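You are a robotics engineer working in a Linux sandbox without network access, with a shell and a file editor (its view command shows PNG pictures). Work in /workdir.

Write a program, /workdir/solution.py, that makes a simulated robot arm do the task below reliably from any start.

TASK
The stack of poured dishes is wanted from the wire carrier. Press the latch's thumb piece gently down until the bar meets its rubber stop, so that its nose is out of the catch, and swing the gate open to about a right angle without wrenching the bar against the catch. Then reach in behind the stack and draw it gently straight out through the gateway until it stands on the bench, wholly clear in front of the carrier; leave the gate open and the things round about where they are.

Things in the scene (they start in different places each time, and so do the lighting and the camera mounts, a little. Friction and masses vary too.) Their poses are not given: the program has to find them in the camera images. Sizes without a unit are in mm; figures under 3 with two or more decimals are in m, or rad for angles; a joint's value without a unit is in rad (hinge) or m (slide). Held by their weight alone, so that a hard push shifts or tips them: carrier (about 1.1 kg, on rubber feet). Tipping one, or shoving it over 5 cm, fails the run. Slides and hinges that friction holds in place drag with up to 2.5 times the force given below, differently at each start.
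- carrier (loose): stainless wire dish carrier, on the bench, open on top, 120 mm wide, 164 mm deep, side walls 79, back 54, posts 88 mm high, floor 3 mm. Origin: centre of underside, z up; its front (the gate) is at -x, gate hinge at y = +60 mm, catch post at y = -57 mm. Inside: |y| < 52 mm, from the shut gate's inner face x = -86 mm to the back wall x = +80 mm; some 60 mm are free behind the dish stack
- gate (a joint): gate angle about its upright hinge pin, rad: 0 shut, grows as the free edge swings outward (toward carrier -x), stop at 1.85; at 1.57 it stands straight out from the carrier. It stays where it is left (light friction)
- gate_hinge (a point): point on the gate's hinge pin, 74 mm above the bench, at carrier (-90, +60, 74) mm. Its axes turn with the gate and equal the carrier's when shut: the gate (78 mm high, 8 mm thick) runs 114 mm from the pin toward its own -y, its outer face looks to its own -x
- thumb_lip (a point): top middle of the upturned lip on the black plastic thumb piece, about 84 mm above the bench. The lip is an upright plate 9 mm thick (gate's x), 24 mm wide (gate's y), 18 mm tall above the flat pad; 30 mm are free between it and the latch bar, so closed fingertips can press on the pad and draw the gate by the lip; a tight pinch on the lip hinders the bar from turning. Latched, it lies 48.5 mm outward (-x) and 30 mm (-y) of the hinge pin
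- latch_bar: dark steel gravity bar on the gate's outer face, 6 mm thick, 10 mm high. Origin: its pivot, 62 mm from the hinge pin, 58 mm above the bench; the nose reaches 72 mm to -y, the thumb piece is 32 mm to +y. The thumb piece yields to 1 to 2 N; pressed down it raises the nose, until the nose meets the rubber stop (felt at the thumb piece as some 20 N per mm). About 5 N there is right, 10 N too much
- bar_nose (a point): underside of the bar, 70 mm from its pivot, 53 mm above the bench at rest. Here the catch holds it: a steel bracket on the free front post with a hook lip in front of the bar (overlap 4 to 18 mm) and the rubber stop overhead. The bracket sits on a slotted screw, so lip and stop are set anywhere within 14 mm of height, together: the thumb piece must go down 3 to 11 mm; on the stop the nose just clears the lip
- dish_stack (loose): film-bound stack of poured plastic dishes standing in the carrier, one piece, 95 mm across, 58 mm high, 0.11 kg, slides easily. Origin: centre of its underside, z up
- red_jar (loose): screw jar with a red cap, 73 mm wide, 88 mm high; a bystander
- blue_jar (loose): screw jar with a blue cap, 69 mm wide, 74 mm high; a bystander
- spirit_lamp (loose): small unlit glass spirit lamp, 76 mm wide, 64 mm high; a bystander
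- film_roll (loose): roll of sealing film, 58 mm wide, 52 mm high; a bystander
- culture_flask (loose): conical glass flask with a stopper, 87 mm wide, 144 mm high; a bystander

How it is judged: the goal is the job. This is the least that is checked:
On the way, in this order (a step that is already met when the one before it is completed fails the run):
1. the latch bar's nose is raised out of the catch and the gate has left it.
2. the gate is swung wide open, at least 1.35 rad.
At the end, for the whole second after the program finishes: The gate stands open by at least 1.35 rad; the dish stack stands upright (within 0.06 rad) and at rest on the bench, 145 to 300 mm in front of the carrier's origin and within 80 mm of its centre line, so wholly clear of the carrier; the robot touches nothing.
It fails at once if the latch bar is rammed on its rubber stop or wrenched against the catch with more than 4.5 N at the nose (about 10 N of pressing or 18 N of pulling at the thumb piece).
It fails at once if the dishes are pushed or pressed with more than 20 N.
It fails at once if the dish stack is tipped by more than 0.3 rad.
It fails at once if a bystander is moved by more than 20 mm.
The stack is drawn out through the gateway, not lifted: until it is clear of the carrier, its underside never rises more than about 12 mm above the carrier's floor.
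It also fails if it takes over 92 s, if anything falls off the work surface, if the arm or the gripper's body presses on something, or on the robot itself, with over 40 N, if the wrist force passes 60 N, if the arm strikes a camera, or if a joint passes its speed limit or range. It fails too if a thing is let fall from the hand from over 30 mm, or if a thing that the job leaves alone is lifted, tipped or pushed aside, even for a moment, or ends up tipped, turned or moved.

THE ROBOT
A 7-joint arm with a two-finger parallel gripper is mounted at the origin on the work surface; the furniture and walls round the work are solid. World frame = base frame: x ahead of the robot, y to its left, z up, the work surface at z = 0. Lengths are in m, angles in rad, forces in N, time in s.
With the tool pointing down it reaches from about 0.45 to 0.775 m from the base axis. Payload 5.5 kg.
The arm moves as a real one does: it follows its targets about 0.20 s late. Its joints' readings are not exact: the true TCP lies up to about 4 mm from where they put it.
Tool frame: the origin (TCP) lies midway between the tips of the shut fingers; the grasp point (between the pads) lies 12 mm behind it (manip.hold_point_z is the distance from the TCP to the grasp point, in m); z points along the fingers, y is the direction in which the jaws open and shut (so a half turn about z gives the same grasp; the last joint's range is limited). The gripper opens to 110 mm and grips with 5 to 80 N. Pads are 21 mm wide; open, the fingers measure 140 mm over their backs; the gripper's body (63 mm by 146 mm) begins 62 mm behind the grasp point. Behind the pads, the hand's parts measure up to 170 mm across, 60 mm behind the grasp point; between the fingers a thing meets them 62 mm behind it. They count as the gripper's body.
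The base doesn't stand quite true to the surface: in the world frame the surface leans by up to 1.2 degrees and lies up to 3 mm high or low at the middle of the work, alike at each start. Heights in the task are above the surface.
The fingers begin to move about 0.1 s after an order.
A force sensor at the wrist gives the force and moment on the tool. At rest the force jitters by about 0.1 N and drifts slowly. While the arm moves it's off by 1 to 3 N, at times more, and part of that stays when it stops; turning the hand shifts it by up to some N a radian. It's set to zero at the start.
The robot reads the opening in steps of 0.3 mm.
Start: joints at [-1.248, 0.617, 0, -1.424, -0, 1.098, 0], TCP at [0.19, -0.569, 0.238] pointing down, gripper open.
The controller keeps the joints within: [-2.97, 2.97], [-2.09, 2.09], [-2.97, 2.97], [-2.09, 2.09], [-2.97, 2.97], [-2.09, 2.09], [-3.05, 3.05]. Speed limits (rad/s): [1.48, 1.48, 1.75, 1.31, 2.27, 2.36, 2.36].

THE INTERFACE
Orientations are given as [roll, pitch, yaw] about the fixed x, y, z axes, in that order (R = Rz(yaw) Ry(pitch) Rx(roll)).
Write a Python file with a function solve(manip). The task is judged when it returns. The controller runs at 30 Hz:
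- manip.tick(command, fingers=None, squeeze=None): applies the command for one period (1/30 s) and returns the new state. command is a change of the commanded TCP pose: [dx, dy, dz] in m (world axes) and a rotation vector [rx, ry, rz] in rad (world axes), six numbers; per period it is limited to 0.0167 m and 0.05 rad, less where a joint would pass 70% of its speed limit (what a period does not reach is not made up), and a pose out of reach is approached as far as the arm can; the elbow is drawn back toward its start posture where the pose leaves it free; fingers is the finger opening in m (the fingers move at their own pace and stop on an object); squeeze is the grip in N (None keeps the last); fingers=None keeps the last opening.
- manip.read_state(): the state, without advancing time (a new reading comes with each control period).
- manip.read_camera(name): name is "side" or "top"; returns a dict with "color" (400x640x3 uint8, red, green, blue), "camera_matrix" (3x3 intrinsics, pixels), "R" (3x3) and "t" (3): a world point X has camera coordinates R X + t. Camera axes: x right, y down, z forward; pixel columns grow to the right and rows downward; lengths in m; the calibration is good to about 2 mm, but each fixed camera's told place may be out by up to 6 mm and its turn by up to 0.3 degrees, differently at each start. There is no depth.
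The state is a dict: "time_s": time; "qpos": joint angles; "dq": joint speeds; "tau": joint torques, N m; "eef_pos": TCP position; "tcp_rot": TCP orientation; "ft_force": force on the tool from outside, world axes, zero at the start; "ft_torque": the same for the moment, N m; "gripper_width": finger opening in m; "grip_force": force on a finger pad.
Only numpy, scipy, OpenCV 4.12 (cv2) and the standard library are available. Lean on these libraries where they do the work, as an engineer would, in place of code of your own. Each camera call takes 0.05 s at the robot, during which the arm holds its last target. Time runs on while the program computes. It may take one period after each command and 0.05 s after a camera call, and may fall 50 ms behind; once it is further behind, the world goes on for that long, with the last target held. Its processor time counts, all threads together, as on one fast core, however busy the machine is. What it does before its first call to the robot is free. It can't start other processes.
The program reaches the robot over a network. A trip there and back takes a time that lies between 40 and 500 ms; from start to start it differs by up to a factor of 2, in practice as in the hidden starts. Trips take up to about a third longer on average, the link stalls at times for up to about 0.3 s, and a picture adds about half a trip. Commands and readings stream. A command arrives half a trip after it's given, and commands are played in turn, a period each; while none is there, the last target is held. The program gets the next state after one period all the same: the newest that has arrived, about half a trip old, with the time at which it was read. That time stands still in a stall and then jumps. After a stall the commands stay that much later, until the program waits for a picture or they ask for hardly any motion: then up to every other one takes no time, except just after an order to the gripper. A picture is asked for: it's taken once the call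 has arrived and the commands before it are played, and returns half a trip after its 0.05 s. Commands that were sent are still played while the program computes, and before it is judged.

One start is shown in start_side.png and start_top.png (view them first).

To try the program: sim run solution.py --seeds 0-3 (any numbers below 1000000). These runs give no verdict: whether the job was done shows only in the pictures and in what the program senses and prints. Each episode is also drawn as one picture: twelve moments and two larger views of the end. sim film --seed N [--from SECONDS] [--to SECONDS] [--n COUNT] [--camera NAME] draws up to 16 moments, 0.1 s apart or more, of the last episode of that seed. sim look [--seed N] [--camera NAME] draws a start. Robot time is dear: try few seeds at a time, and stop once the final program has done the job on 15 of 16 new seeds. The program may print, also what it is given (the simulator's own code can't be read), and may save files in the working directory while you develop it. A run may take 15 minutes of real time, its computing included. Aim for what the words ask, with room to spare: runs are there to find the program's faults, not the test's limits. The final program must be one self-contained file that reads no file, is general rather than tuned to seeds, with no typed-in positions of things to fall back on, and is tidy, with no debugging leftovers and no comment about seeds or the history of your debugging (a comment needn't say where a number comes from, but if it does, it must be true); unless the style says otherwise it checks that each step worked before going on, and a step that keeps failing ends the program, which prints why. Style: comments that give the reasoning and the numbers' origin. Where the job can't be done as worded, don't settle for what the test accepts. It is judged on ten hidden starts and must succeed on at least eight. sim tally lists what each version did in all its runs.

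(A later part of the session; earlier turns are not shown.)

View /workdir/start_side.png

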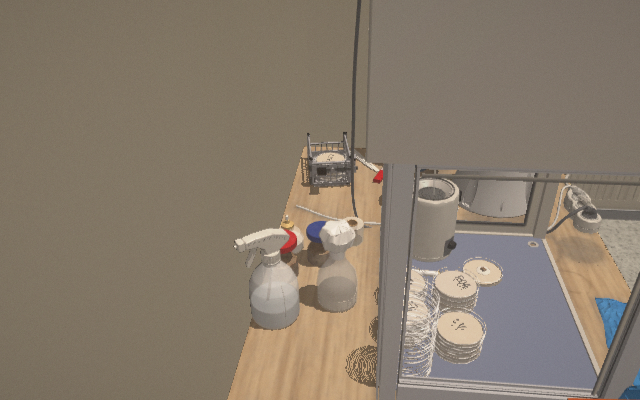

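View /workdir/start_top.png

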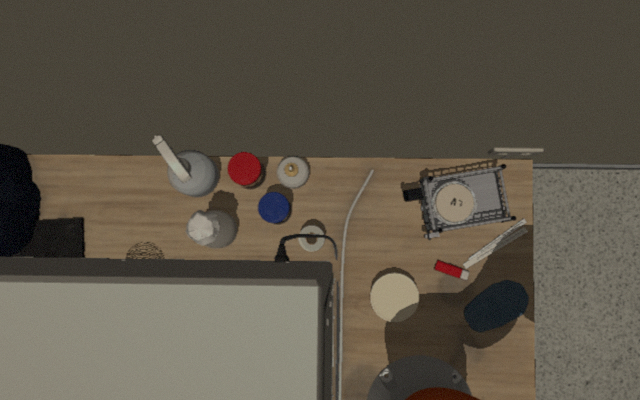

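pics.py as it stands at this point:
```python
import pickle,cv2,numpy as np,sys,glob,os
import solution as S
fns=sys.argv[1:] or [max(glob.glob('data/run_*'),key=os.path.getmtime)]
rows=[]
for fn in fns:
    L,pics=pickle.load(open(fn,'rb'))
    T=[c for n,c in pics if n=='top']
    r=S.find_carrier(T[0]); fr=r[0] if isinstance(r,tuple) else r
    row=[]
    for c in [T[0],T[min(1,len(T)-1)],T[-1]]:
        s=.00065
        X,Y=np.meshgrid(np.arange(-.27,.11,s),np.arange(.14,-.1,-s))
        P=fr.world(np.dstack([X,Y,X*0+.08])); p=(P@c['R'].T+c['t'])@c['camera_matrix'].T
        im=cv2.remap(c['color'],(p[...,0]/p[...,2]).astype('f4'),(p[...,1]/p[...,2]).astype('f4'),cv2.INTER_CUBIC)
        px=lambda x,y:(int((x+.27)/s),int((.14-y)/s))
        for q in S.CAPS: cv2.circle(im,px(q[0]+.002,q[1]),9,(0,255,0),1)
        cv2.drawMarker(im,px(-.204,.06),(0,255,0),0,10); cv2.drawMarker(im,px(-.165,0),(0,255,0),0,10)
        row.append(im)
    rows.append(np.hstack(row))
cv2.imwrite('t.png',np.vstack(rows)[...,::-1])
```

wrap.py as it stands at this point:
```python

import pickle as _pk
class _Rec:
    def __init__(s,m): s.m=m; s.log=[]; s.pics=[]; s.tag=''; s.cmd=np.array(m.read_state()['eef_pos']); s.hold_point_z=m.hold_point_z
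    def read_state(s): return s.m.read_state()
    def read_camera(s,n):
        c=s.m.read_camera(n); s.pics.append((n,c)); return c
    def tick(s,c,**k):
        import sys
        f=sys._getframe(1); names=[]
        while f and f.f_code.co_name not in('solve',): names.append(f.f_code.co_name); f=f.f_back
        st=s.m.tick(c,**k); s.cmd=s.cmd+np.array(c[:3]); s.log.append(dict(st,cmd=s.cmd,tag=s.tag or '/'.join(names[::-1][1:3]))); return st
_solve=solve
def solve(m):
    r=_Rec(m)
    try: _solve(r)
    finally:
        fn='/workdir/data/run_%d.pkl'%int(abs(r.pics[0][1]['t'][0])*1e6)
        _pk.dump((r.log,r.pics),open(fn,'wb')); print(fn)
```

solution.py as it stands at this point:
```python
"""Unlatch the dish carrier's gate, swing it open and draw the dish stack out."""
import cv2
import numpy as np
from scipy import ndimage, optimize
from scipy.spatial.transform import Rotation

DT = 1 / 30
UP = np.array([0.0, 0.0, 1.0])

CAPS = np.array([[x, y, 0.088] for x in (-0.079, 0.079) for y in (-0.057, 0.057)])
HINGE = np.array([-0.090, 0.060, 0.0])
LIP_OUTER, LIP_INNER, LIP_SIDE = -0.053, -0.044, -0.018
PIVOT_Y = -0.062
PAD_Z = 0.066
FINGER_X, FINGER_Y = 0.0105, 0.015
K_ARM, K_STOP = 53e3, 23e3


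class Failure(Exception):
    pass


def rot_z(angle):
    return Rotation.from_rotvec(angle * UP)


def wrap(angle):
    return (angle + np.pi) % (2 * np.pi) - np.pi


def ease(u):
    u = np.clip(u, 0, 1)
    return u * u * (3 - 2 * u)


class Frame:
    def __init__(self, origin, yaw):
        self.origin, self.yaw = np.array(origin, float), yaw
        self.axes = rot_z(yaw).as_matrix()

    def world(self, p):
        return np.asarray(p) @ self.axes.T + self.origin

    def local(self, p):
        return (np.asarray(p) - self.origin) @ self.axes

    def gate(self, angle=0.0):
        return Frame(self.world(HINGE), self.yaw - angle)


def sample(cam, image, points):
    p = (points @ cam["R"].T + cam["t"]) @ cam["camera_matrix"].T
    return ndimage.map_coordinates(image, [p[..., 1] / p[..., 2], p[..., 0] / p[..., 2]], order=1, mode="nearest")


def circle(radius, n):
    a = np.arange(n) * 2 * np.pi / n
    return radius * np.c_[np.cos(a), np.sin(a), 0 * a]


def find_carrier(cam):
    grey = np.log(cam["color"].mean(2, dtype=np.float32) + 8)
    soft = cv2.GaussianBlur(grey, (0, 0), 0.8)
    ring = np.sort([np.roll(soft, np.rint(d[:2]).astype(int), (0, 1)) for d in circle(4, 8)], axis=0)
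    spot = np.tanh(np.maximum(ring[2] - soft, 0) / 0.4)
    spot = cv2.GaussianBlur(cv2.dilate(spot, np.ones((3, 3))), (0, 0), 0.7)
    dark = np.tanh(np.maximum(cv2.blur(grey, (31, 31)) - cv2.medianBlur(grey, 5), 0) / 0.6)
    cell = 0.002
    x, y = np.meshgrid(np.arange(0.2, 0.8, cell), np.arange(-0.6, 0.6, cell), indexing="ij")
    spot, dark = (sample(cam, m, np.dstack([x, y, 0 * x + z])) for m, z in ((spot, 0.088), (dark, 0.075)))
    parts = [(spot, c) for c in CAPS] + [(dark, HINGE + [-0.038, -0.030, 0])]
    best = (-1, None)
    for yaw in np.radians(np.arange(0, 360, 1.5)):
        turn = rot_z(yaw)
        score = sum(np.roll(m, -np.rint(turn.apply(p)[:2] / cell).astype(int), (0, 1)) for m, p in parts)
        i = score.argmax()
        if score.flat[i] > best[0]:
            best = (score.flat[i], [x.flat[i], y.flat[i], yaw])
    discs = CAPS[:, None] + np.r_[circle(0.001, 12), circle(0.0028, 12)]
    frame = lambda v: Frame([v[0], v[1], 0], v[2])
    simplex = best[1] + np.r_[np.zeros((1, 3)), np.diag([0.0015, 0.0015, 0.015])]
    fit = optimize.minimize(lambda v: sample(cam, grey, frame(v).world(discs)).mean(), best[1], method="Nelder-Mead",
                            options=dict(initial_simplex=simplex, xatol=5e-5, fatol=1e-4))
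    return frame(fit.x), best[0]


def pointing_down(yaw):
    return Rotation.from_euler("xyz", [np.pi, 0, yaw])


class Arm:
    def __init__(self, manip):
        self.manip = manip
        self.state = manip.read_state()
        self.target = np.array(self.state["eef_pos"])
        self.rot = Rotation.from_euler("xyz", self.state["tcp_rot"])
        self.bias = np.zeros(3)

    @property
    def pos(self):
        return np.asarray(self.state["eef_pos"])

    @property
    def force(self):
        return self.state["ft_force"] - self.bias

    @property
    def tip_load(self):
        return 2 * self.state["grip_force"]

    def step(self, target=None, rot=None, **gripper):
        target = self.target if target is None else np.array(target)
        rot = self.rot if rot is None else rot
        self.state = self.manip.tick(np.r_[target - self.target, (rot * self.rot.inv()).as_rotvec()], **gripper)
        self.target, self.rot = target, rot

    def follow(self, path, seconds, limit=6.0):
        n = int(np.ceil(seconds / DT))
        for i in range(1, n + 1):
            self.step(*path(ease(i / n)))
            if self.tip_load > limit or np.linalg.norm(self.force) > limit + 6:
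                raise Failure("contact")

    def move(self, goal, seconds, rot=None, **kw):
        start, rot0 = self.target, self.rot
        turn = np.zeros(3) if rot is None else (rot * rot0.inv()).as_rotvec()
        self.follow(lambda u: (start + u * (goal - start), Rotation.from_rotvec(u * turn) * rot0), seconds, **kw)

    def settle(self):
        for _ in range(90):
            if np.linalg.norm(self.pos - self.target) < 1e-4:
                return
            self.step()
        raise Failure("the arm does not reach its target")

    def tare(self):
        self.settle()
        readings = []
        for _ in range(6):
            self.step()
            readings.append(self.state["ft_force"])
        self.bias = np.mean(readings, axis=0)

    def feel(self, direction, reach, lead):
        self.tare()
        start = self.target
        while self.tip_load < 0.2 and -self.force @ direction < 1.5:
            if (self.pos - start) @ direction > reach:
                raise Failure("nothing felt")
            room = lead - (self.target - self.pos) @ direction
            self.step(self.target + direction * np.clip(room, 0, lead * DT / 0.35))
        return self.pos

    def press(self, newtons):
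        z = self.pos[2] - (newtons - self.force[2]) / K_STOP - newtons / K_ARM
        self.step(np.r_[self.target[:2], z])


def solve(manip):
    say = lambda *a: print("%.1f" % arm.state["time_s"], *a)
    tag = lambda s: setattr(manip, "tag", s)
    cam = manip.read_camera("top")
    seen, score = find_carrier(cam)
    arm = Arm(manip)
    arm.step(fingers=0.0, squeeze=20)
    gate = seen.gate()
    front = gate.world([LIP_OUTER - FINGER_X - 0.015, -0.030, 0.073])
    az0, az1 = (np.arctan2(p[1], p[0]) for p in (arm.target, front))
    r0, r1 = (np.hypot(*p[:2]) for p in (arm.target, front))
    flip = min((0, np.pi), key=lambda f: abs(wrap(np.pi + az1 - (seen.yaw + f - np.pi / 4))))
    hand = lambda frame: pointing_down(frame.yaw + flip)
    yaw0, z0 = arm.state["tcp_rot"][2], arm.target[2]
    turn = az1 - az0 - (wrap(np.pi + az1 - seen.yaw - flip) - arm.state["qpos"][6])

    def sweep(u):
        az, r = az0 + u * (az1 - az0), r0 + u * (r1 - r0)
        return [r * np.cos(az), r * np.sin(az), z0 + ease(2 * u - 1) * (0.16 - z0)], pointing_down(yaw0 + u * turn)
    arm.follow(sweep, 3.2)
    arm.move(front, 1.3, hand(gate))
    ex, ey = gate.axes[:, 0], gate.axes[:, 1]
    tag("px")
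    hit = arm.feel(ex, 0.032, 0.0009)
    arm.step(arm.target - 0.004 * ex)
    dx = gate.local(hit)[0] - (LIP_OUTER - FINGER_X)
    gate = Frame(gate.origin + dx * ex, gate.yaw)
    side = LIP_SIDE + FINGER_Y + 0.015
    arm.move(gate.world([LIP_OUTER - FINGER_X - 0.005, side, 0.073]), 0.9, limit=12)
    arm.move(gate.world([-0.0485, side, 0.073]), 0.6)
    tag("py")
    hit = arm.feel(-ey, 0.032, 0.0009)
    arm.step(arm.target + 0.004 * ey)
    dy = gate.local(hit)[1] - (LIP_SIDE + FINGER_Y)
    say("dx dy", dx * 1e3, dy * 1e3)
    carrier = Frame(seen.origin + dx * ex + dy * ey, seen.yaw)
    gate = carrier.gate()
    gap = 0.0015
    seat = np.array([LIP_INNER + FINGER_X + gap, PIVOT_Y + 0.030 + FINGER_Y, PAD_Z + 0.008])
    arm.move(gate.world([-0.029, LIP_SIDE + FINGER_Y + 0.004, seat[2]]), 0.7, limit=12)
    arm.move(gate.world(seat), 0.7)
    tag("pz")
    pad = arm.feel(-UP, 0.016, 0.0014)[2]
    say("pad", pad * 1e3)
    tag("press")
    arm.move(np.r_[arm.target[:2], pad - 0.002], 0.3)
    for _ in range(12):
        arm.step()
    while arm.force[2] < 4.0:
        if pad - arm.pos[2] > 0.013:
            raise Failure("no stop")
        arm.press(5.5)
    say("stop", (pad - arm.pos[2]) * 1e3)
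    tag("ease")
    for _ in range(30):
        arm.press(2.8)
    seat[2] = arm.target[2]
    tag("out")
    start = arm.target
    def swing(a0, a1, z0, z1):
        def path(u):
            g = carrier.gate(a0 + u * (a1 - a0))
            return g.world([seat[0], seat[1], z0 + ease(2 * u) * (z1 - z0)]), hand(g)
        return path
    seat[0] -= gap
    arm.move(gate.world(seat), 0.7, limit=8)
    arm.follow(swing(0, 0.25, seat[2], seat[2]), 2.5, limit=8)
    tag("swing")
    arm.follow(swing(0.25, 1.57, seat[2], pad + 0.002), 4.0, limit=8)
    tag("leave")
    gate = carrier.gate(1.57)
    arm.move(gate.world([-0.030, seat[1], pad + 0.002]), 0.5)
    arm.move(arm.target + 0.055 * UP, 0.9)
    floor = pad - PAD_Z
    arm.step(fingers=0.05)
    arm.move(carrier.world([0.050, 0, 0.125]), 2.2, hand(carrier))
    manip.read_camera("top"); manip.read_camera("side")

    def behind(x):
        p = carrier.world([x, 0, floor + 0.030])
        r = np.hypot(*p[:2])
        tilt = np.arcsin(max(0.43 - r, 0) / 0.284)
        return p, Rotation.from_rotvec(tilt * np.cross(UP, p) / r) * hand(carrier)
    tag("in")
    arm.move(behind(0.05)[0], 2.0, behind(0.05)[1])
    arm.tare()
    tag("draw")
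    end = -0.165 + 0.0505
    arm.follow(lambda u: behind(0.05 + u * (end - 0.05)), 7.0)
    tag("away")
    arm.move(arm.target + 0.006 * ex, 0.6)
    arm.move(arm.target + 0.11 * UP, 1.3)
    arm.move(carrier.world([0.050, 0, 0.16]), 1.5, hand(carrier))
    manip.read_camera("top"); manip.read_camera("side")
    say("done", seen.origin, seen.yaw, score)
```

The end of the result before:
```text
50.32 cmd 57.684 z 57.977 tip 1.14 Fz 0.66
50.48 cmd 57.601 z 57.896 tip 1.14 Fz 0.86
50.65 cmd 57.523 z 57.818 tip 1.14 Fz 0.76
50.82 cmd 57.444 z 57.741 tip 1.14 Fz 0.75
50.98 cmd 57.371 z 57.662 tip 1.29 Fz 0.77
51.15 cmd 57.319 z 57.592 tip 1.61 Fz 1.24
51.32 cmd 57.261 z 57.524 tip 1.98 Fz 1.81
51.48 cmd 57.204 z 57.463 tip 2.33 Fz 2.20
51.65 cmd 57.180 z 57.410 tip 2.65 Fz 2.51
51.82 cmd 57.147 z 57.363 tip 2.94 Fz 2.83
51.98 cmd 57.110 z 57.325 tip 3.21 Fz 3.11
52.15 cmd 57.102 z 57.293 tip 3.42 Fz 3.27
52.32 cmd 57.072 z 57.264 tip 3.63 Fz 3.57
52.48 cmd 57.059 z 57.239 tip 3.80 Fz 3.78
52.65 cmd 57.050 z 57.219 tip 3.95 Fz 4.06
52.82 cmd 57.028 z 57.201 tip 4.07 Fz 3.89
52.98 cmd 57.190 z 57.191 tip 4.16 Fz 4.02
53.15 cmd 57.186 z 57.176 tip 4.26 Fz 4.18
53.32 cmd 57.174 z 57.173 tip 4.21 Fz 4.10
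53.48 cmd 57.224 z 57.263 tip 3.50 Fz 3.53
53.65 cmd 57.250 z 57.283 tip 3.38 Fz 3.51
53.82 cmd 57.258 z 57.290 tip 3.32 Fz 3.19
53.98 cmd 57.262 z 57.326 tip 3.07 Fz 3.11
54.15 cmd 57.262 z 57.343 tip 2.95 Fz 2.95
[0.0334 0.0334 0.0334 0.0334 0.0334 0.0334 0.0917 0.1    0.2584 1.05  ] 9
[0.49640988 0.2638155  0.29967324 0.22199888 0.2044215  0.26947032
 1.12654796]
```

```bash
cd /workdir; cat > solution.py <<'E'
"""Unlatch the wire carrier's gate, swing it open and draw the dish stack out.

The top camera finds the carrier, but its told pose can be a centimetre out at
the bench, and the shut fingertips (21 mm) must enter a 30 mm gap. So the camera
gives the heading and a first position, and three light touches on the thumb
piece fix x, y and z in the arm's own readings. The shut fingertips then press
the latch and draw the gate by the lip; the half-open fingers draw the stack.

Units are m, rad, N and s. Sizes come from the task text unless said otherwise.
"""
import cv2
import numpy as np
from scipy import ndimage, optimize
from scipy.spatial.transform import Rotation

DT = 1 / 30
UP = np.array([0.0, 0.0, 1.0])

# Carrier frame. The posts' black caps were measured in top pictures.
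CAPS = np.array([[x, y, 0.088] for x in (-0.079, 0.079) for y in (-0.057, 0.057)])
HINGE = np.array([-0.090, 0.060, 0.0])
STACK_RADIUS = 0.0475
REACH_IN_X = 0.050    # middle of the 60 mm that are free before the back wall at 80 mm
STACK_GOAL_X = -0.165  # 20 mm beyond the least distance; further on the bench is cluttered

# Gate frame (origin at the foot of the hinge pin).
LIP = np.array([-0.0485, -0.030, 0.084])  # top middle of the lip
LIP_OUTER, LIP_INNER = LIP[0] - 0.0045, LIP[0] + 0.0045  # it is 9 mm thick
LIP_SIDE = LIP[1] + 0.012  # it is 24 mm wide; this is its side toward the hinge
PAD_Z = LIP[2] - 0.018
PIVOT_Y = -0.062
CLEAR_OF_CATCH = 0.25  # gate angle at which the nose has come some 30 mm outward
GATE_OPEN = np.pi / 2

# Half sizes of the shut fingertips: 21 mm wide, and 140 - 110 = 30 mm over their backs.
TIP_X, TIP_Y = 0.0105, 0.015
ARM_STIFFNESS = 53e3  # N/m of vertical target error, measured against the bench


class Failure(Exception):
    """A step did not work; the message says why."""


class Blocked(Failure):
    """A move met more force than it should."""


# ---------------------------------------------------------------- geometry

def wrap(angle):
    return (angle + np.pi) % (2 * np.pi) - np.pi


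def ease(u):
    """Smooth step from 0 to 1, for moves that start and end at rest."""
    u = np.clip(u, 0, 1)
    return u * u * (3 - 2 * u)


def circle(radius, n):
    a = np.arange(n) * 2 * np.pi / n
    return radius * np.c_[np.cos(a), np.sin(a), np.zeros(n)]


def pointing_down(yaw):
    return Rotation.from_euler("xyz", [np.pi, 0, yaw])


class Frame:
    """An upright frame standing on the bench."""

    def __init__(self, origin, yaw):
        self.origin, self.yaw = np.array(origin, float), yaw
        self.axes = Rotation.from_rotvec(yaw * UP).as_matrix()
        self.x, self.y = self.axes.T[:2]

    def world(self, points):
        return np.asarray(points) @ self.axes.T + self.origin

    def local(self, points):
        return (np.asarray(points) - self.origin) @ self.axes

    def shifted(self, offset):
        return Frame(self.origin + offset, self.yaw)


def gate_frame(carrier, angle=0.0):
    """Seen from above, the gate opens clockwise."""
    return Frame(carrier.world(HINGE), carrier.yaw - angle)


# ------------------------------------------------------------------ vision

def sample(cam, image, points):
    """Values of a one-channel image where the camera sees the world points."""
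    p = (points @ cam["R"].T + cam["t"]) @ cam["camera_matrix"].T
    rows_cols = [p[..., 1] / p[..., 2], p[..., 0] / p[..., 2]]
    return ndimage.map_coordinates(image, rows_cols, order=1, mode="nearest")


def log_colour(cam):
    """Differences of logarithms are contrasts, which the lighting hardly changes."""
    return np.log(cam["color"].astype(np.float32) + 8)


def find_carrier(cam):
    """Carrier frame from the four black post caps and the black thumb piece, or None."""
    grey = log_colour(cam).mean(axis=2)
    # A cap is some 4 px across and darker than most of a ring round it; not all
    # of the ring, since a cap may be seen against the dark wall or next to the gate.
    soft = cv2.GaussianBlur(grey, (0, 0), 0.8)
    ring = np.sort([np.roll(soft, np.rint(d[:2]).astype(int), (0, 1)) for d in circle(4, 8)], axis=0)
    spot = np.tanh(np.maximum(ring[2] - soft, 0) / 0.4)
    spot = cv2.GaussianBlur(cv2.dilate(spot, np.ones((3, 3))), (0, 0), 0.7)  # slack for the search steps
    patch = np.tanh(np.maximum(cv2.blur(grey, (31, 31)) - cv2.medianBlur(grey, 5), 0) / 0.6)

    # Try every heading at every place in front of the robot. Each of the five parts
    # scores up to 1; the thumb piece is what tells the front from the back.
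    cell = 0.002
    x, y = np.meshgrid(np.arange(0.2, 0.8, cell), np.arange(-0.6, 0.6, cell), indexing="ij")
    thumb = HINGE + LIP + [0.010, 0, -0.009]  # a little in from the lip, well inside the black
    spot = sample(cam, spot, np.dstack([x, y, np.full_like(x, CAPS[0, 2])]))
    patch = sample(cam, patch, np.dstack([x, y, np.full_like(x, thumb[2])]))
    best_score, best = 0.0, None
    for yaw in np.radians(np.arange(-180, 180, 1.5)):
        shifts = np.rint(Frame([0, 0, 0], yaw).world([*CAPS, thumb])[:, :2] / cell).astype(int)
        score = sum(np.roll(m, -s, (0, 1)) for m, s in zip([spot] * 4 + [patch], shifts))
        i = score.argmax()
        if score.flat[i] > best_score:
            best_score, best = score.flat[i], np.array([x.flat[i], y.flat[i], yaw])
    if best_score < 4.0:  # four parts alone cannot reach this
        return None

    # Refine below a pixel: lay four cap-sized discs on the darkest places.
    discs = CAPS[:, None] + np.r_[circle(0.001, 12), circle(0.0028, 12)]
    simplex = best + np.r_[np.zeros((1, 3)), np.diag([0.0015, 0.0015, 0.015])]
    fit = optimize.minimize(
        lambda v: sample(cam, grey, Frame([v[0], v[1], 0], v[2]).world(discs)).mean(),
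        best, method="Nelder-Mead", options=dict(initial_simplex=simplex, xatol=5e-5, fatol=1e-4))
    return Frame([fit.x[0], fit.x[1], 0], fit.x[2])


def find_open_gate(cam, carrier):
    """Gate angle, or None if no gate stands out over the bench.

    The gate is a grey strip on warm wood, in the arm's shadow as well as out of it.
    """
    colour = log_colour(cam)
    warmth = colour[..., 0] - colour[..., 2]
    # Lines along the gate's outer half: its top rail, and bare bench on either
    # side (outward, beyond the latch bar).
    lines = np.array([[[x, y, 0.075] for y in np.linspace(-0.070, -0.110, 12)]
                      for x in (-0.002, 0.002, -0.010, 0.012, -0.024)])
    angles = np.arange(0.5, 1.86, 0.01)
    seen = np.array([sample(cam, warmth, gate_frame(carrier, a).world(lines)).mean(axis=1) for a in angles])
    contrast = seen[:, 3:].mean(axis=1) - seen[:, :3].mean(axis=1)
    return angles[contrast.argmax()] if contrast.max() > 0.12 else None


def find_stack(cam, carrier):
    """Stack centre (x, y) in the carrier frame, or None.

    Its colour varies, so look only for the round edge of the top dish's filling
    (42 mm in radius in the top pictures).
    """
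    colour = cv2.GaussianBlur(log_colour(cam), (0, 0), 0.7)
    x, y = np.meshgrid(np.arange(-0.30, 0.03, 0.002), np.arange(-0.06, 0.06, 0.002))
    centres = np.dstack([x, y, np.full_like(x, 0.055)])[:, :, None]
    inner, outer = (carrier.world(centres + circle(r, 32)) for r in (0.039, 0.045))
    step = np.max([abs(sample(cam, c, inner) - sample(cam, c, outer)) for c in cv2.split(colour)], axis=0)
    score = np.minimum(step / 0.15, 1).mean(axis=2)  # capped, so that only a whole circle scores high
    i = score.argmax()
    return np.array([x.flat[i], y.flat[i]]) if score.flat[i] > 0.65 else None


def look(manip, what, finder, *args):
    """Run a finder on the top camera, with fresh pictures if it finds nothing."""
    for _ in range(3):
        found = finder(manip.read_camera("top"), *args)
        if found is not None:
            return found
    raise Failure(f"{what} was not found in three top pictures")


# --------------------------------------------------------------------- arm

class Arm:
    """Tracks the commanded pose. All moves keep below the controller's speed
    limits, since what it cuts from a command would be lost from this sum."""

    def __init__(self, manip):
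        self.manip = manip
        self.state = manip.read_state()
        self.target = np.array(self.state["eef_pos"])
        self.rot = Rotation.from_euler("xyz", self.state["tcp_rot"])
        self.bias = np.zeros(3)

    @property
    def pos(self):
        return np.asarray(self.state["eef_pos"])

    @property
    def force(self):
        return np.asarray(self.state["ft_force"]) - self.bias

    @property
    def tip_load(self):
        """Load on the fingers. Measured: the pad reading is half of any outside
        contact force, and unlike the wrist sensor it is not upset by motion."""
        return 2 * self.state["grip_force"]

    def step(self, target=None, rot=None, **gripper):
        target = self.target if target is None else np.array(target)
        rot = self.rot if rot is None else rot
        command = np.r_[target - self.target, (rot * self.rot.inv()).as_rotvec()]
        self.state = self.manip.tick(command, **gripper)
        self.target, self.rot = target, rot

    def step_to_height(self, z):
        self.step([self.target[0], self.target[1], z])

    def follow(self, path, seconds, limit=7.0):
        """Follow path(u) -> (position, rotation) for u from 0 to 1; stop at too much force."""
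        n = int(np.ceil(seconds / DT))
        for i in range(1, n + 1):
            self.step(*path(ease(i / n)))
            # The wrist sensor also feels the hand's body, but errs by some N in motion.
            load = max(self.tip_load, np.linalg.norm(self.force) - 6.0)
            if load > limit:
                self.step(self.pos)  # take back the commands that are still on their way
                raise Blocked(f"the hand met {load:.1f} N at {self.pos.round(3)}")

    def move(self, goal, seconds, rot=None):
        start, start_rot = self.target, self.rot
        turn = np.zeros(3) if rot is None else (rot * start_rot.inv()).as_rotvec()
        self.follow(lambda u: (start + u * (goal - start), Rotation.from_rotvec(u * turn) * start_rot), seconds)

    def settle(self):
        """Wait until the readings show the arm at its target."""
        for _ in range(90):
            if np.linalg.norm(self.pos - self.target) < 0.0003:
                return
            self.step()
        raise Failure(f"the arm did not reach {self.target.round(3)}")

    def tare(self):
        """Zero the wrist sensor at rest, since moving and turning leave offsets in it."""
        self.settle()
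        readings = []
        for _ in range(6):
            self.step()
            readings.append(self.state["ft_force"])
        self.bias = np.mean(readings, axis=0)

    def feel(self, what, direction, reach, lead):
        """Creep along a direction; return the position of first contact.

        Readings trail the commands by 0.4 to 0.55 s (measured), more in a stall.
        The target is kept within `lead` of the last reading without contact, so the
        overshoot is bounded whatever the delay: a slow link only slows the creep.
        """
        self.tare()
        start = self.target
        while self.tip_load < 0.2 and -self.force @ direction < 2.5:
            if (self.pos - start) @ direction > reach:
                raise Failure(f"{what} was not felt within {reach * 1000:.0f} mm")
            room = lead - (self.target - self.pos) @ direction
            self.step(self.target + direction * np.clip(room, 0, lead / 10))
        return self.pos


# ------------------------------------------------------------------- steps

class Job:
    # The camera's 6 mm, its 0.3 degrees at 1.3 m (7 mm) and the arm's 4 mm give
    # 10 mm as a root sum of squares. Touches start half as far again from the lip.
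    STANDOFF = 0.015
    TOUCH_Z = PAD_Z + 0.007  # the bench's 3 mm and the arm's 4 mm; 11 mm below the lip's top

    # On the thumb piece the hand is turned a little ahead of the gate. One corner of
    # the tips then pulls the lip 31 mm from the hinge line (lying flat they bear on its
    # near edge, at 10 to 18 mm, and need nearly the 5 N at which the carrier slides).
    # The corner beside it presses the pad 29 mm from the pivot, close to the 32 mm
    # for which the task's forces are given.
    TURN_AHEAD = 0.08
    SEAT_X = LIP_INNER + TIP_X + TIP_Y * TURN_AHEAD
    SEAT_Y = PIVOT_Y + 0.029 + TIP_Y + TIP_X * TURN_AHEAD
    LIP_GAP = 0.0015  # kept while pressing, so that the lip does not rub on the fingers

    def __init__(self, manip):
        self.manip = manip
        self.seen = look(manip, "the carrier", find_carrier)  # where the camera has it
        self.carrier = self.seen  # where the arm has it; corrected by touch
        self.arm = Arm(manip)
        # With the tool down, joint 7 = pi + azimuth - yaw. Of the two equal grasps,
        # take the one that has it nearer mid-range halfway through the swing.
        azimuth = np.arctan2(self.seen.origin[1], self.seen.origin[0])
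        mid_yaw = self.seen.yaw - GATE_OPEN / 2
        self.flip = min((0, np.pi), key=lambda f: abs(wrap(np.pi + azimuth - mid_yaw - f)))

    def hand(self, frame, ahead=0.0):
        """Pointing down, with the jaws along the frame's y."""
        return pointing_down(frame.yaw + self.flip - ahead)

    def approach(self):
        """Shut the fingers, sweep round the base above the clutter, and sink in front of the lip."""
        arm, gate = self.arm, gate_frame(self.carrier)
        goal = gate.world([LIP_OUTER - TIP_X - self.STANDOFF, LIP[1], self.TOUCH_Z])
        (az0, r0), (az1, r1) = ((np.arctan2(p[1], p[0]), np.hypot(p[0], p[1])) for p in (arm.target, goal))
        z0, z1 = arm.target[2], 0.16  # the tallest bystander is 144 mm high
        yaw0 = arm.state["tcp_rot"][2]
        joint7 = wrap(np.pi + az1 - gate.yaw - self.flip)
        turn = (az1 - az0) - (joint7 - arm.state["qpos"][6])

        def sweep(u):
            az, r, z = az0 + u * (az1 - az0), r0 + u * (r1 - r0), z0 + ease(2 * u - 1) * (z1 - z0)
            return [r * np.cos(az), r * np.sin(az), z], pointing_down(yaw0 + u * turn)

        arm.step(fingers=0.0, squeeze=20)
        # An eased move peaks at 1.5 times its mean speed; the limit is 1.5 rad/s.
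        arm.follow(sweep, max(3.2, 1.2 * abs(turn)))
        arm.move(goal, 1.3, self.hand(gate))
        if arm.state["gripper_width"] > 0.002:
            raise Failure("the fingers did not shut")

    def touch_lip(self, what, direction, expected):
        """Touch a face of the lip and shift the carrier frame by the error found.

        About half of the 1.2 mm lead is taken up elastically before the carrier would
        slide (measured), and the jump back cuts short the rest.
        """
        contact = self.arm.feel(what, direction, 2 * self.STANDOFF, lead=0.0012)
        self.arm.step(contact - 0.003 * direction)
        error = (contact - gate_frame(self.carrier).world(expected)) @ direction
        self.carrier = self.carrier.shifted(error * direction)
        for _ in range(30):  # wait until the readings show the fingers free again
            self.arm.step()
            if self.arm.tip_load < 0.2:
                break
        return gate_frame(self.carrier)

    def find_thumb_piece(self):
        """Fix the carrier's x, y and z by touch; ends with the tips on the pad."""
        arm, z = self.arm, self.TOUCH_Z
        # Pushing the lip inward only holds the gate shut; it does not load the catch.
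        front, beside = LIP_OUTER - TIP_X, LIP_SIDE + TIP_Y
        gate = self.touch_lip("the lip's outer face", self.carrier.x, [front, 0, z])
        arm.move(gate.world([front - 0.004, beside + self.STANDOFF, z]), 0.7)
        arm.move(gate.world([LIP[0], beside + self.STANDOFF, z]), 0.5)
        gate = self.touch_lip("the lip's side", -self.carrier.y, [0, beside, z])
        # Slide sideways into the middle of the gap between lip and bar, then toward the lip.
        arm.move(gate.world([LIP_INNER + 0.015, beside + 0.005, z]), 0.6, self.hand(gate, self.TURN_AHEAD))
        arm.move(gate.world([self.SEAT_X + self.LIP_GAP, self.SEAT_Y, z]), 0.6)
        # The pad gives way for at least 2.7 mm here, so a longer lead does no harm.
        contact = arm.feel("the thumb pad", -UP, 0.015, lead=0.0015)
        self.carrier = self.carrier.shifted((contact[2] - PAD_Z) * UP)

    def press_to_stop(self, hold):
        """Press with about 5 N, then ease off until only `hold` N bear on the stop.

        The target leads the reading by what would give 6 N on a stop of 12 N/mm: about
        0.5 mm, less as the force builds up. The stop measured 6 N/mm through the fingers;
        at the task's 20 N/mm, in series with the arm, the force would stay below 9 N.
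        """
        arm = self.arm
        pad = self.carrier.origin[2] + PAD_Z
        heights, loads = [], []
        while arm.tip_load < 4.5 or arm.force[2] < 2.5:  # the wrist confirms that the load is upward
            if pad - arm.pos[2] > 0.013:
                raise Failure("the bar met no stop within 13 mm")
            if len(loads) * DT > 25:
                raise Failure("the thumb piece does not go down to its stop")
            heights.append(arm.pos[2])
            loads.append(arm.tip_load)
            load = max(arm.tip_load, arm.force[2])
            z = arm.pos[2] - (6.0 - load) / 12e3 - 6.0 / ARM_STIFFNESS
            arm.step_to_height(min(z, pad - 0.002))  # the first 2 mm are free at any setting
        depth = pad - arm.pos[2]
        if depth < 0.002:
            raise Failure("the fingers pressed on something that did not yield like the thumb piece")
        print(f"stop met {depth * 1000:.1f} mm down with {arm.tip_load:.1f} N")

        # The rubber would brake the gate, so go back to where the load was `hold`
        # above that of the free bar (the lower quartile of the loads on the way down).
        wanted = np.percentile(loads, 25) + hold
        z = min(h for h, load in zip(heights, loads) if load <= wanted)
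        for _ in range(6):
            arm.step_to_height(z - wanted / ARM_STIFFNESS)

    def on_gate(self, angle, z, gap=0.0):
        """Hand pose on the thumb piece at a gate angle, at the world height z."""
        gate = gate_frame(self.carrier, angle)
        x, y, _ = gate.world([self.SEAT_X + gap, self.SEAT_Y, 0])
        return np.array([x, y, z]), self.hand(gate, self.TURN_AHEAD)

    def unlatch(self):
        """Press the latch and draw the nose out of the catch."""
        arm = self.arm
        self.press_to_stop(1.2)
        z = arm.target[2]
        # Close the gap straight: turning would slide the tips down the sloping pad.
        arm.move(self.on_gate(0, z)[0], 0.5)
        arm.follow(lambda u: self.on_gate(u * CLEAR_OF_CATCH, z), 2.2, limit=9.0)

    def swing_open(self):
        """Let the bar back up, draw the gate round by the lip, and check it from above."""
        arm = self.arm
        low, high = arm.target[2], self.carrier.origin[2] + PAD_Z + 0.002
        arm.follow(lambda u: self.on_gate(CLEAR_OF_CATCH + u * (GATE_OPEN - CLEAR_OF_CATCH),
                                          low + ease(2 * u) * (high - low)), 3.6, limit=9.0)
        arm.move(self.on_gate(GATE_OPEN, high, gap=0.003)[0], 0.4)  # off the lip, to mid-gap
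        arm.move(arm.target + 0.055 * UP, 0.9)  # 35 mm above the posts
        # Over the back of the carrier the arm no longer hides the gate from the camera.
        arm.move(self.carrier.world([REACH_IN_X, 0, 0.125]), 2.0, self.hand(self.carrier))
        arm.settle()
        angle = look(self.manip, "the open gate", find_open_gate, self.seen)
        print(f"gate seen open at {angle:.2f} rad")
        if angle < 1.45:  # any less and it narrows the stack's way
            raise Failure("the gate is not open far enough")

    def behind_stack(self, x):
        """Hand pose on the carrier's centre line.

        With the tips 30 mm up they push at the stack's mid-height, and the hand's body,
        72 mm higher, clears the 88 mm posts. Close to the base the hand leans outward to
        keep the wrist 0.43 m from the base axis, where the elbow is 0.06 rad from its limit.
        """
        p = self.carrier.world([x, 0, 0.030])
        r = np.hypot(p[0], p[1])
        lean = np.arcsin(max(0.43 - r, 0) / 0.284)  # wrist to TCP, from the start posture
        return p, Rotation.from_rotvec(lean * np.cross(UP, p) / r) * self.hand(self.carrier)

    def draw_stack(self):
        """Reach in behind the stack and draw it straight out, then check it from above."""
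        arm = self.arm
        # Two fingers cradle the round stack, which would roll off a single one.
        # 50 mm apart they measure 80 mm over their backs, in a 104 mm wide carrier.
        opening = 0.050
        end = STACK_GOAL_X + np.sqrt(STACK_RADIUS ** 2 - (opening / 2) ** 2) + TIP_X
        arm.step(fingers=opening)
        inside, rot = self.behind_stack(REACH_IN_X)
        arm.move(inside, 2.0, rot)
        arm.tare()
        if abs(arm.state["gripper_width"] - opening) > 0.003 or arm.tip_load > 0.2:
            raise Failure("the fingers are not free and open behind the stack")
        # Sliding the stack takes about 0.3 N (measured), so 4 N means that it has snagged.
        arm.follow(lambda u: self.behind_stack(REACH_IN_X + u * (end - REACH_IN_X)), 6.5, limit=4.0)
        arm.move(arm.target + 0.006 * self.carrier.x, 0.6)  # off the stack before rising
        arm.move(arm.target + 0.105 * UP, 1.4)
        arm.move(self.carrier.world([REACH_IN_X, 0, 0.160]), 1.4, self.hand(self.carrier))
        arm.settle()
        x, y = look(self.manip, "the stack", find_stack, self.seen)
        print(f"stack seen {-x * 1000:.0f} mm in front of the carrier, {y * 1000:+.0f} mm off its centre line")
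        if x > -0.150:
            raise Failure("the stack is not clear of the carrier")


def solve(manip):
    try:
        job = Job(manip)
        job.approach()
        job.find_thumb_piece()
        job.unlatch()
        job.swing_open()
        job.draw_stack()
        print("done")
    except Failure as why:
        print(f"stopped: {why}")
E
python3 - <<'E'
import pickle,solution as S,time,numpy as np
L,p=pickle.load(open('data/run_176147.pkl','rb'))
T=[c for n,c in p if n=='top']; fr=S.find_carrier(T[0])
for c in T:
    t=time.process_time(); print(S.find_open_gate(c,fr),S.find_stack(c,fr),time.process_time()-t)
E
cat > sm.py <<'E'
import pickle,sys,numpy as np
from scipy.spatial.transform import Rotation as R
for fn in sys.argv[1:]:
    L,p=pickle.load(open(fn,'rb')); print(fn)
    segs=[]
    for l in L:
        if not segs or segs[-1][0]!=l['tag']: segs.append((l['tag'],[]))
        segs[-1][1].append(l)
    b=np.zeros(3)
    for tag,s in segs:
        F=np.array([l['ft_force'] for l in s])
        if 'tare' in tag: b=F[-5:].mean(0)
        if len(s)<8: continue
        Fh=R.from_euler('z',-np.array([[l['tcp_rot'][2]] for l in s])).apply(F-b)
        print('  %-42s %.1f-%.1f tip %.1f  |F| %s q4 %.2f'%(tag,s[0]['time_s'],s[-1]['time_s'],2*max(l['grip_force'] for l in s),np.abs(Fh).max(0).round(1),min(l['qpos'][3] for l in s)))
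E
sed -i "s|'/'.join(names\[::-1\]\[1:3\])|'/'.join([n for n in names[::-1] if n not in('step','step_to_height')][:4])|" wrap.py
cat solution.py wrap.py > dev.py; sim run dev.py --seeds 1-3 | tee out.txt; python3 sm.py $(grep -o '/workdir/data/run.*pkl' out.txt); python3 pics.py $(grep -o '/workdir/data/run.*pkl' out.txt)
```

View /workdir/t.png

```text
None [-0.03   0.004] 0.44064055700000004
1.570000000000001 [-0.028  0.006] 0.3478483240000001
1.580000000000001 [-0.16   0.004] 0.2783128239999999
seed 1: stopped at 41.82 s: the arm or the gripper's body pressed on something with over 40 N (arm upper2 on flow_cabinet_c1) (41.82 s, 0.05 s of it while the program computed)
  peaks (forces smoothed over 0.04 s; joint_speed as a share of its limit): {'wrist_N': 5.13, 'joint_speed': 0.26}
  printed:
    stop met 7.4 mm down with 4.6 N
    /workdir/data/run_197323.pkl
seed 2: ran (62.53 s, 0.17 s of it while the program computed)
  peaks (forces smoothed over 0.04 s; joint_speed as a share of its limit): {'wrist_N': 6.29, 'joint_speed': 0.55}
  printed:
    stop met 5.8 mm down with 4.5 N
    gate seen open at 1.57 rad
    stack seen 162 mm in front of the carrier, +2 mm off its centre line
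    done
    /workdir/data/run_207828.pkl
seed 3: ran (64.29 s, 0.12 s of it while the program computed)
  peaks (forces smoothed over 0.04 s; joint_speed as a share of its limit): {'wrist_N': 5.16, 'joint_speed': 0.55}
  printed:
    stop met 8.6 mm down with 4.6 N
    gate seen open at 1.56 rad
    stack seen 166 mm in front of the carrier, -4 mm off its centre line
    done
    /workdir/data/run_199167.pkl
seed 1 drawn, picture: /workdir/pics/film_16_1.png
seed 2 drawn, picture: /workdir/pics/film_16_2.png
seed 3 drawn, picture: /workdir/pics/film_16_3.png
3 run
/workdir/data/run_197323.pkl
  approach/follow                            0.4-4.4 tip 0.0  |F| [2.1 2.3 2.6] q4 -1.98
  approach/move/follow                       4.5-5.7 tip 0.0  |F| [1.5 0.7 1.2] q4 -2.02
  find_thumb_piece/touch_lip/feel/tare       5.8-6.5 tip 0.0  |F| [0.7 0.7 0.7] q4 -2.02
  find_thumb_piece/touch_lip/feel            6.5-15.7 tip 1.3  |F| [1.3 0.6 0.6] q4 -2.02
  find_thumb_piece/touch_lip                 15.8-16.1 tip 4.6  |F| [4.6 1.  1. ] q4 -2.00
  find_thumb_piece/move/follow               16.1-17.3 tip 0.0  |F| [0.8 1.2 0.7] q4 -2.00
  find_thumb_piece/touch_lip/feel/tare       17.3-18.1 tip 0.0  |F| [0.6 0.5 1.2] q4 -1.88
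  find_thumb_piece/touch_lip/feel            18.1-25.5 tip 0.4  |F| [0.9 0.5 0.4] q4 -1.92
  find_thumb_piece/touch_lip                 25.6-25.9 tip 3.1  |F| [0.8 3.6 0.6] q4 -1.92
  find_thumb_piece/move/follow               25.9-27.1 tip 0.0  |F| [0.9 0.7 0.6] q4 -1.92
  find_thumb_piece/feel/tare/settle          27.1-27.7 tip 0.0  |F| [0.5 0.4 0.3] q4 -1.94
  find_thumb_piece/feel                      27.9-30.5 tip 0.8  |F| [0.5 0.6 0.8] q4 -1.94
  unlatch/press_to_stop                      30.5-37.0 tip 5.0  |F| [0.7 1.5 5.1] q4 -1.94
  unlatch/move/follow                        37.1-37.5 tip 5.2  |F| [0.9 1.1 5.3] q4 -1.94
  unlatch/follow                             37.6-39.7 tip 4.1  |F| [4.2 2.2 1.9] q4 -1.94
  swing_open/follow                          39.8-41.7 tip 4.0  |F| [4.1 1.9 1.6] q4 -1.92
/workdir/data/run_207828.pkl
  approach/follow                            0.5-4.1 tip 0.0  |F| [1.6 2.1 1.7] q4 -1.86
  approach/move/follow                       4.2-5.4 tip 0.0  |F| [1.5 2.1 1.1] q4 -1.90
  find_thumb_piece/touch_lip/feel/tare       5.5-6.3 tip 0.0  |F| [0.8 1.  1. ] q4 -1.90
  find_thumb_piece/touch_lip/feel            6.3-12.6 tip 0.8  |F| [0.5 0.4 0.7] q4 -1.90
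  find_thumb_piece/touch_lip                 12.7-13.1 tip 6.5  |F| [6.6 0.8 1.3] q4 -1.90
  find_thumb_piece/move/follow               13.1-14.3 tip 0.0  |F| [0.7 1.4 0.9] q4 -1.90
  find_thumb_piece/touch_lip/feel/tare       14.3-15.1 tip 0.0  |F| [0.9 0.7 0.6] q4 -1.77
  find_thumb_piece/touch_lip/feel            15.1-24.8 tip 0.3  |F| [0.7 0.5 0.6] q4 -1.83
  find_thumb_piece/touch_lip                 24.9-25.3 tip 3.7  |F| [0.6 3.9 0.8] q4 -1.83
  find_thumb_piece/move/follow               25.3-26.5 tip 0.0  |F| [0.8 0.7 0.6] q4 -1.83
  find_thumb_piece/feel/tare/settle          26.5-27.1 tip 0.0  |F| [0.8 0.6 0.6] q4 -1.86
  find_thumb_piece/feel                      27.3-30.3 tip 0.4  |F| [0.3 0.6 0.7] q4 -1.86
  unlatch/press_to_stop                      30.3-36.3 tip 4.9  |F| [0.5 1.7 4.7] q4 -1.86
  unlatch/move/follow                        36.4-36.8 tip 5.1  |F| [0.5 1.5 5. ] q4 -1.86
  unlatch/follow                             36.9-39.0 tip 4.5  |F| [4.6 2.6 2.7] q4 -1.86
  swing_open/follow                          39.1-42.6 tip 4.4  |F| [4.5 2.6 2. ] q4 -1.84
  swing_open/move/follow                     42.7-45.9 tip 0.9  |F| [1.9 2.2 1.2] q4 -1.80
  swing_open/settle                          46.0-46.6 tip 0.0  |F| [0.8 0.8 0.9] q4 -1.80
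  draw_stack/move/follow                     47.2-49.1 tip 0.0  |F| [1.1 0.8 0.8] q4 -1.81
  draw_stack/tare/settle                     49.2-49.7 tip 0.0  |F| [0.5 0.5 1.1] q4 -1.80
  draw_stack/follow                          49.9-56.4 tip 0.6  |F| [1.1 0.8 1.1] q4 -1.98
  draw_stack/move/follow                     56.4-59.8 tip 0.3  |F| [1.5 1.3 1.2] q4 -1.98
  draw_stack/settle                          59.8-60.5 tip 0.0  |F| [1.1 0.7 0.7] q4 -1.85
/workdir/data/run_199167.pkl
  approach/follow                            0.5-4.3 tip 0.0  |F| [2.1 1.9 2.1] q4 -1.98
  approach/move/follow                       4.3-5.6 tip 0.0  |F| [1.1 0.9 0.9] q4 -2.03
  find_thumb_piece/touch_lip/feel/tare       5.7-6.5 tip 0.0  |F| [0.8 0.9 1.1] q4 -2.04
  find_thumb_piece/touch_lip/feel            6.5-11.2 tip 0.5  |F| [0.5 0.5 0.6] q4 -2.04
  find_thumb_piece/touch_lip                 11.2-11.7 tip 4.8  |F| [4.8 0.5 0.6] q4 -2.03
  find_thumb_piece/move/follow               11.7-12.9 tip 0.0  |F| [0.6 1.  0.9] q4 -2.03
  find_thumb_piece/touch_lip/feel/tare       12.9-13.8 tip 0.0  |F| [1.  0.8 0.4] q4 -1.92
  find_thumb_piece/touch_lip/feel            13.8-22.2 tip 0.8  |F| [0.6 0.9 0.6] q4 -1.94
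  find_thumb_piece/touch_lip                 22.3-22.7 tip 3.0  |F| [0.8 2.9 0.4] q4 -1.95
  find_thumb_piece/move/follow               22.8-23.9 tip 0.0  |F| [0.5 0.5 0.5] q4 -1.94
  find_thumb_piece/feel/tare/settle          23.9-24.6 tip 0.0  |F| [0.7 1.1 0.3] q4 -1.96
  find_thumb_piece/feel                      24.8-28.1 tip 0.7  |F| [0.5 0.5 0.5] q4 -1.97
  unlatch/press_to_stop                      28.1-37.8 tip 4.9  |F| [0.6 1.5 5.1] q4 -1.96
  unlatch/move/follow                        37.8-38.3 tip 5.2  |F| [0.5 1.  5.4] q4 -1.96
  unlatch/follow                             38.3-40.5 tip 4.0  |F| [3.9 1.6 2.4] q4 -1.97
  swing_open/follow                          40.5-44.1 tip 3.9  |F| [4.3 1.8 1.8] q4 -1.95
  swing_open/move/follow                     44.1-47.4 tip 1.0  |F| [1.3 1.7 1.8] q4 -1.83
  swing_open/settle                          47.4-48.0 tip 0.0  |F| [1.  0.9 1.2] q4 -1.81
  draw_stack/move/follow                     48.7-50.7 tip 0.0  |F| [0.6 1.1 0.9] q4 -1.80
  draw_stack/tare/settle                     50.7-51.3 tip 0.0  |F| [0.3 0.6 0.4] q4 -1.80
  draw_stack/follow                          51.5-58.0 tip 0.3  |F| [1.  0.8 0.9] q4 -2.03
  draw_stack/move/follow                     58.0-61.4 tip 0.3  |F| [1.  1.1 1.3] q4 -2.03
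  draw_stack/settle                          61.4-62.1 tip 0.0  |F| [1.7 1.1 1.7] q4 -1.87
```

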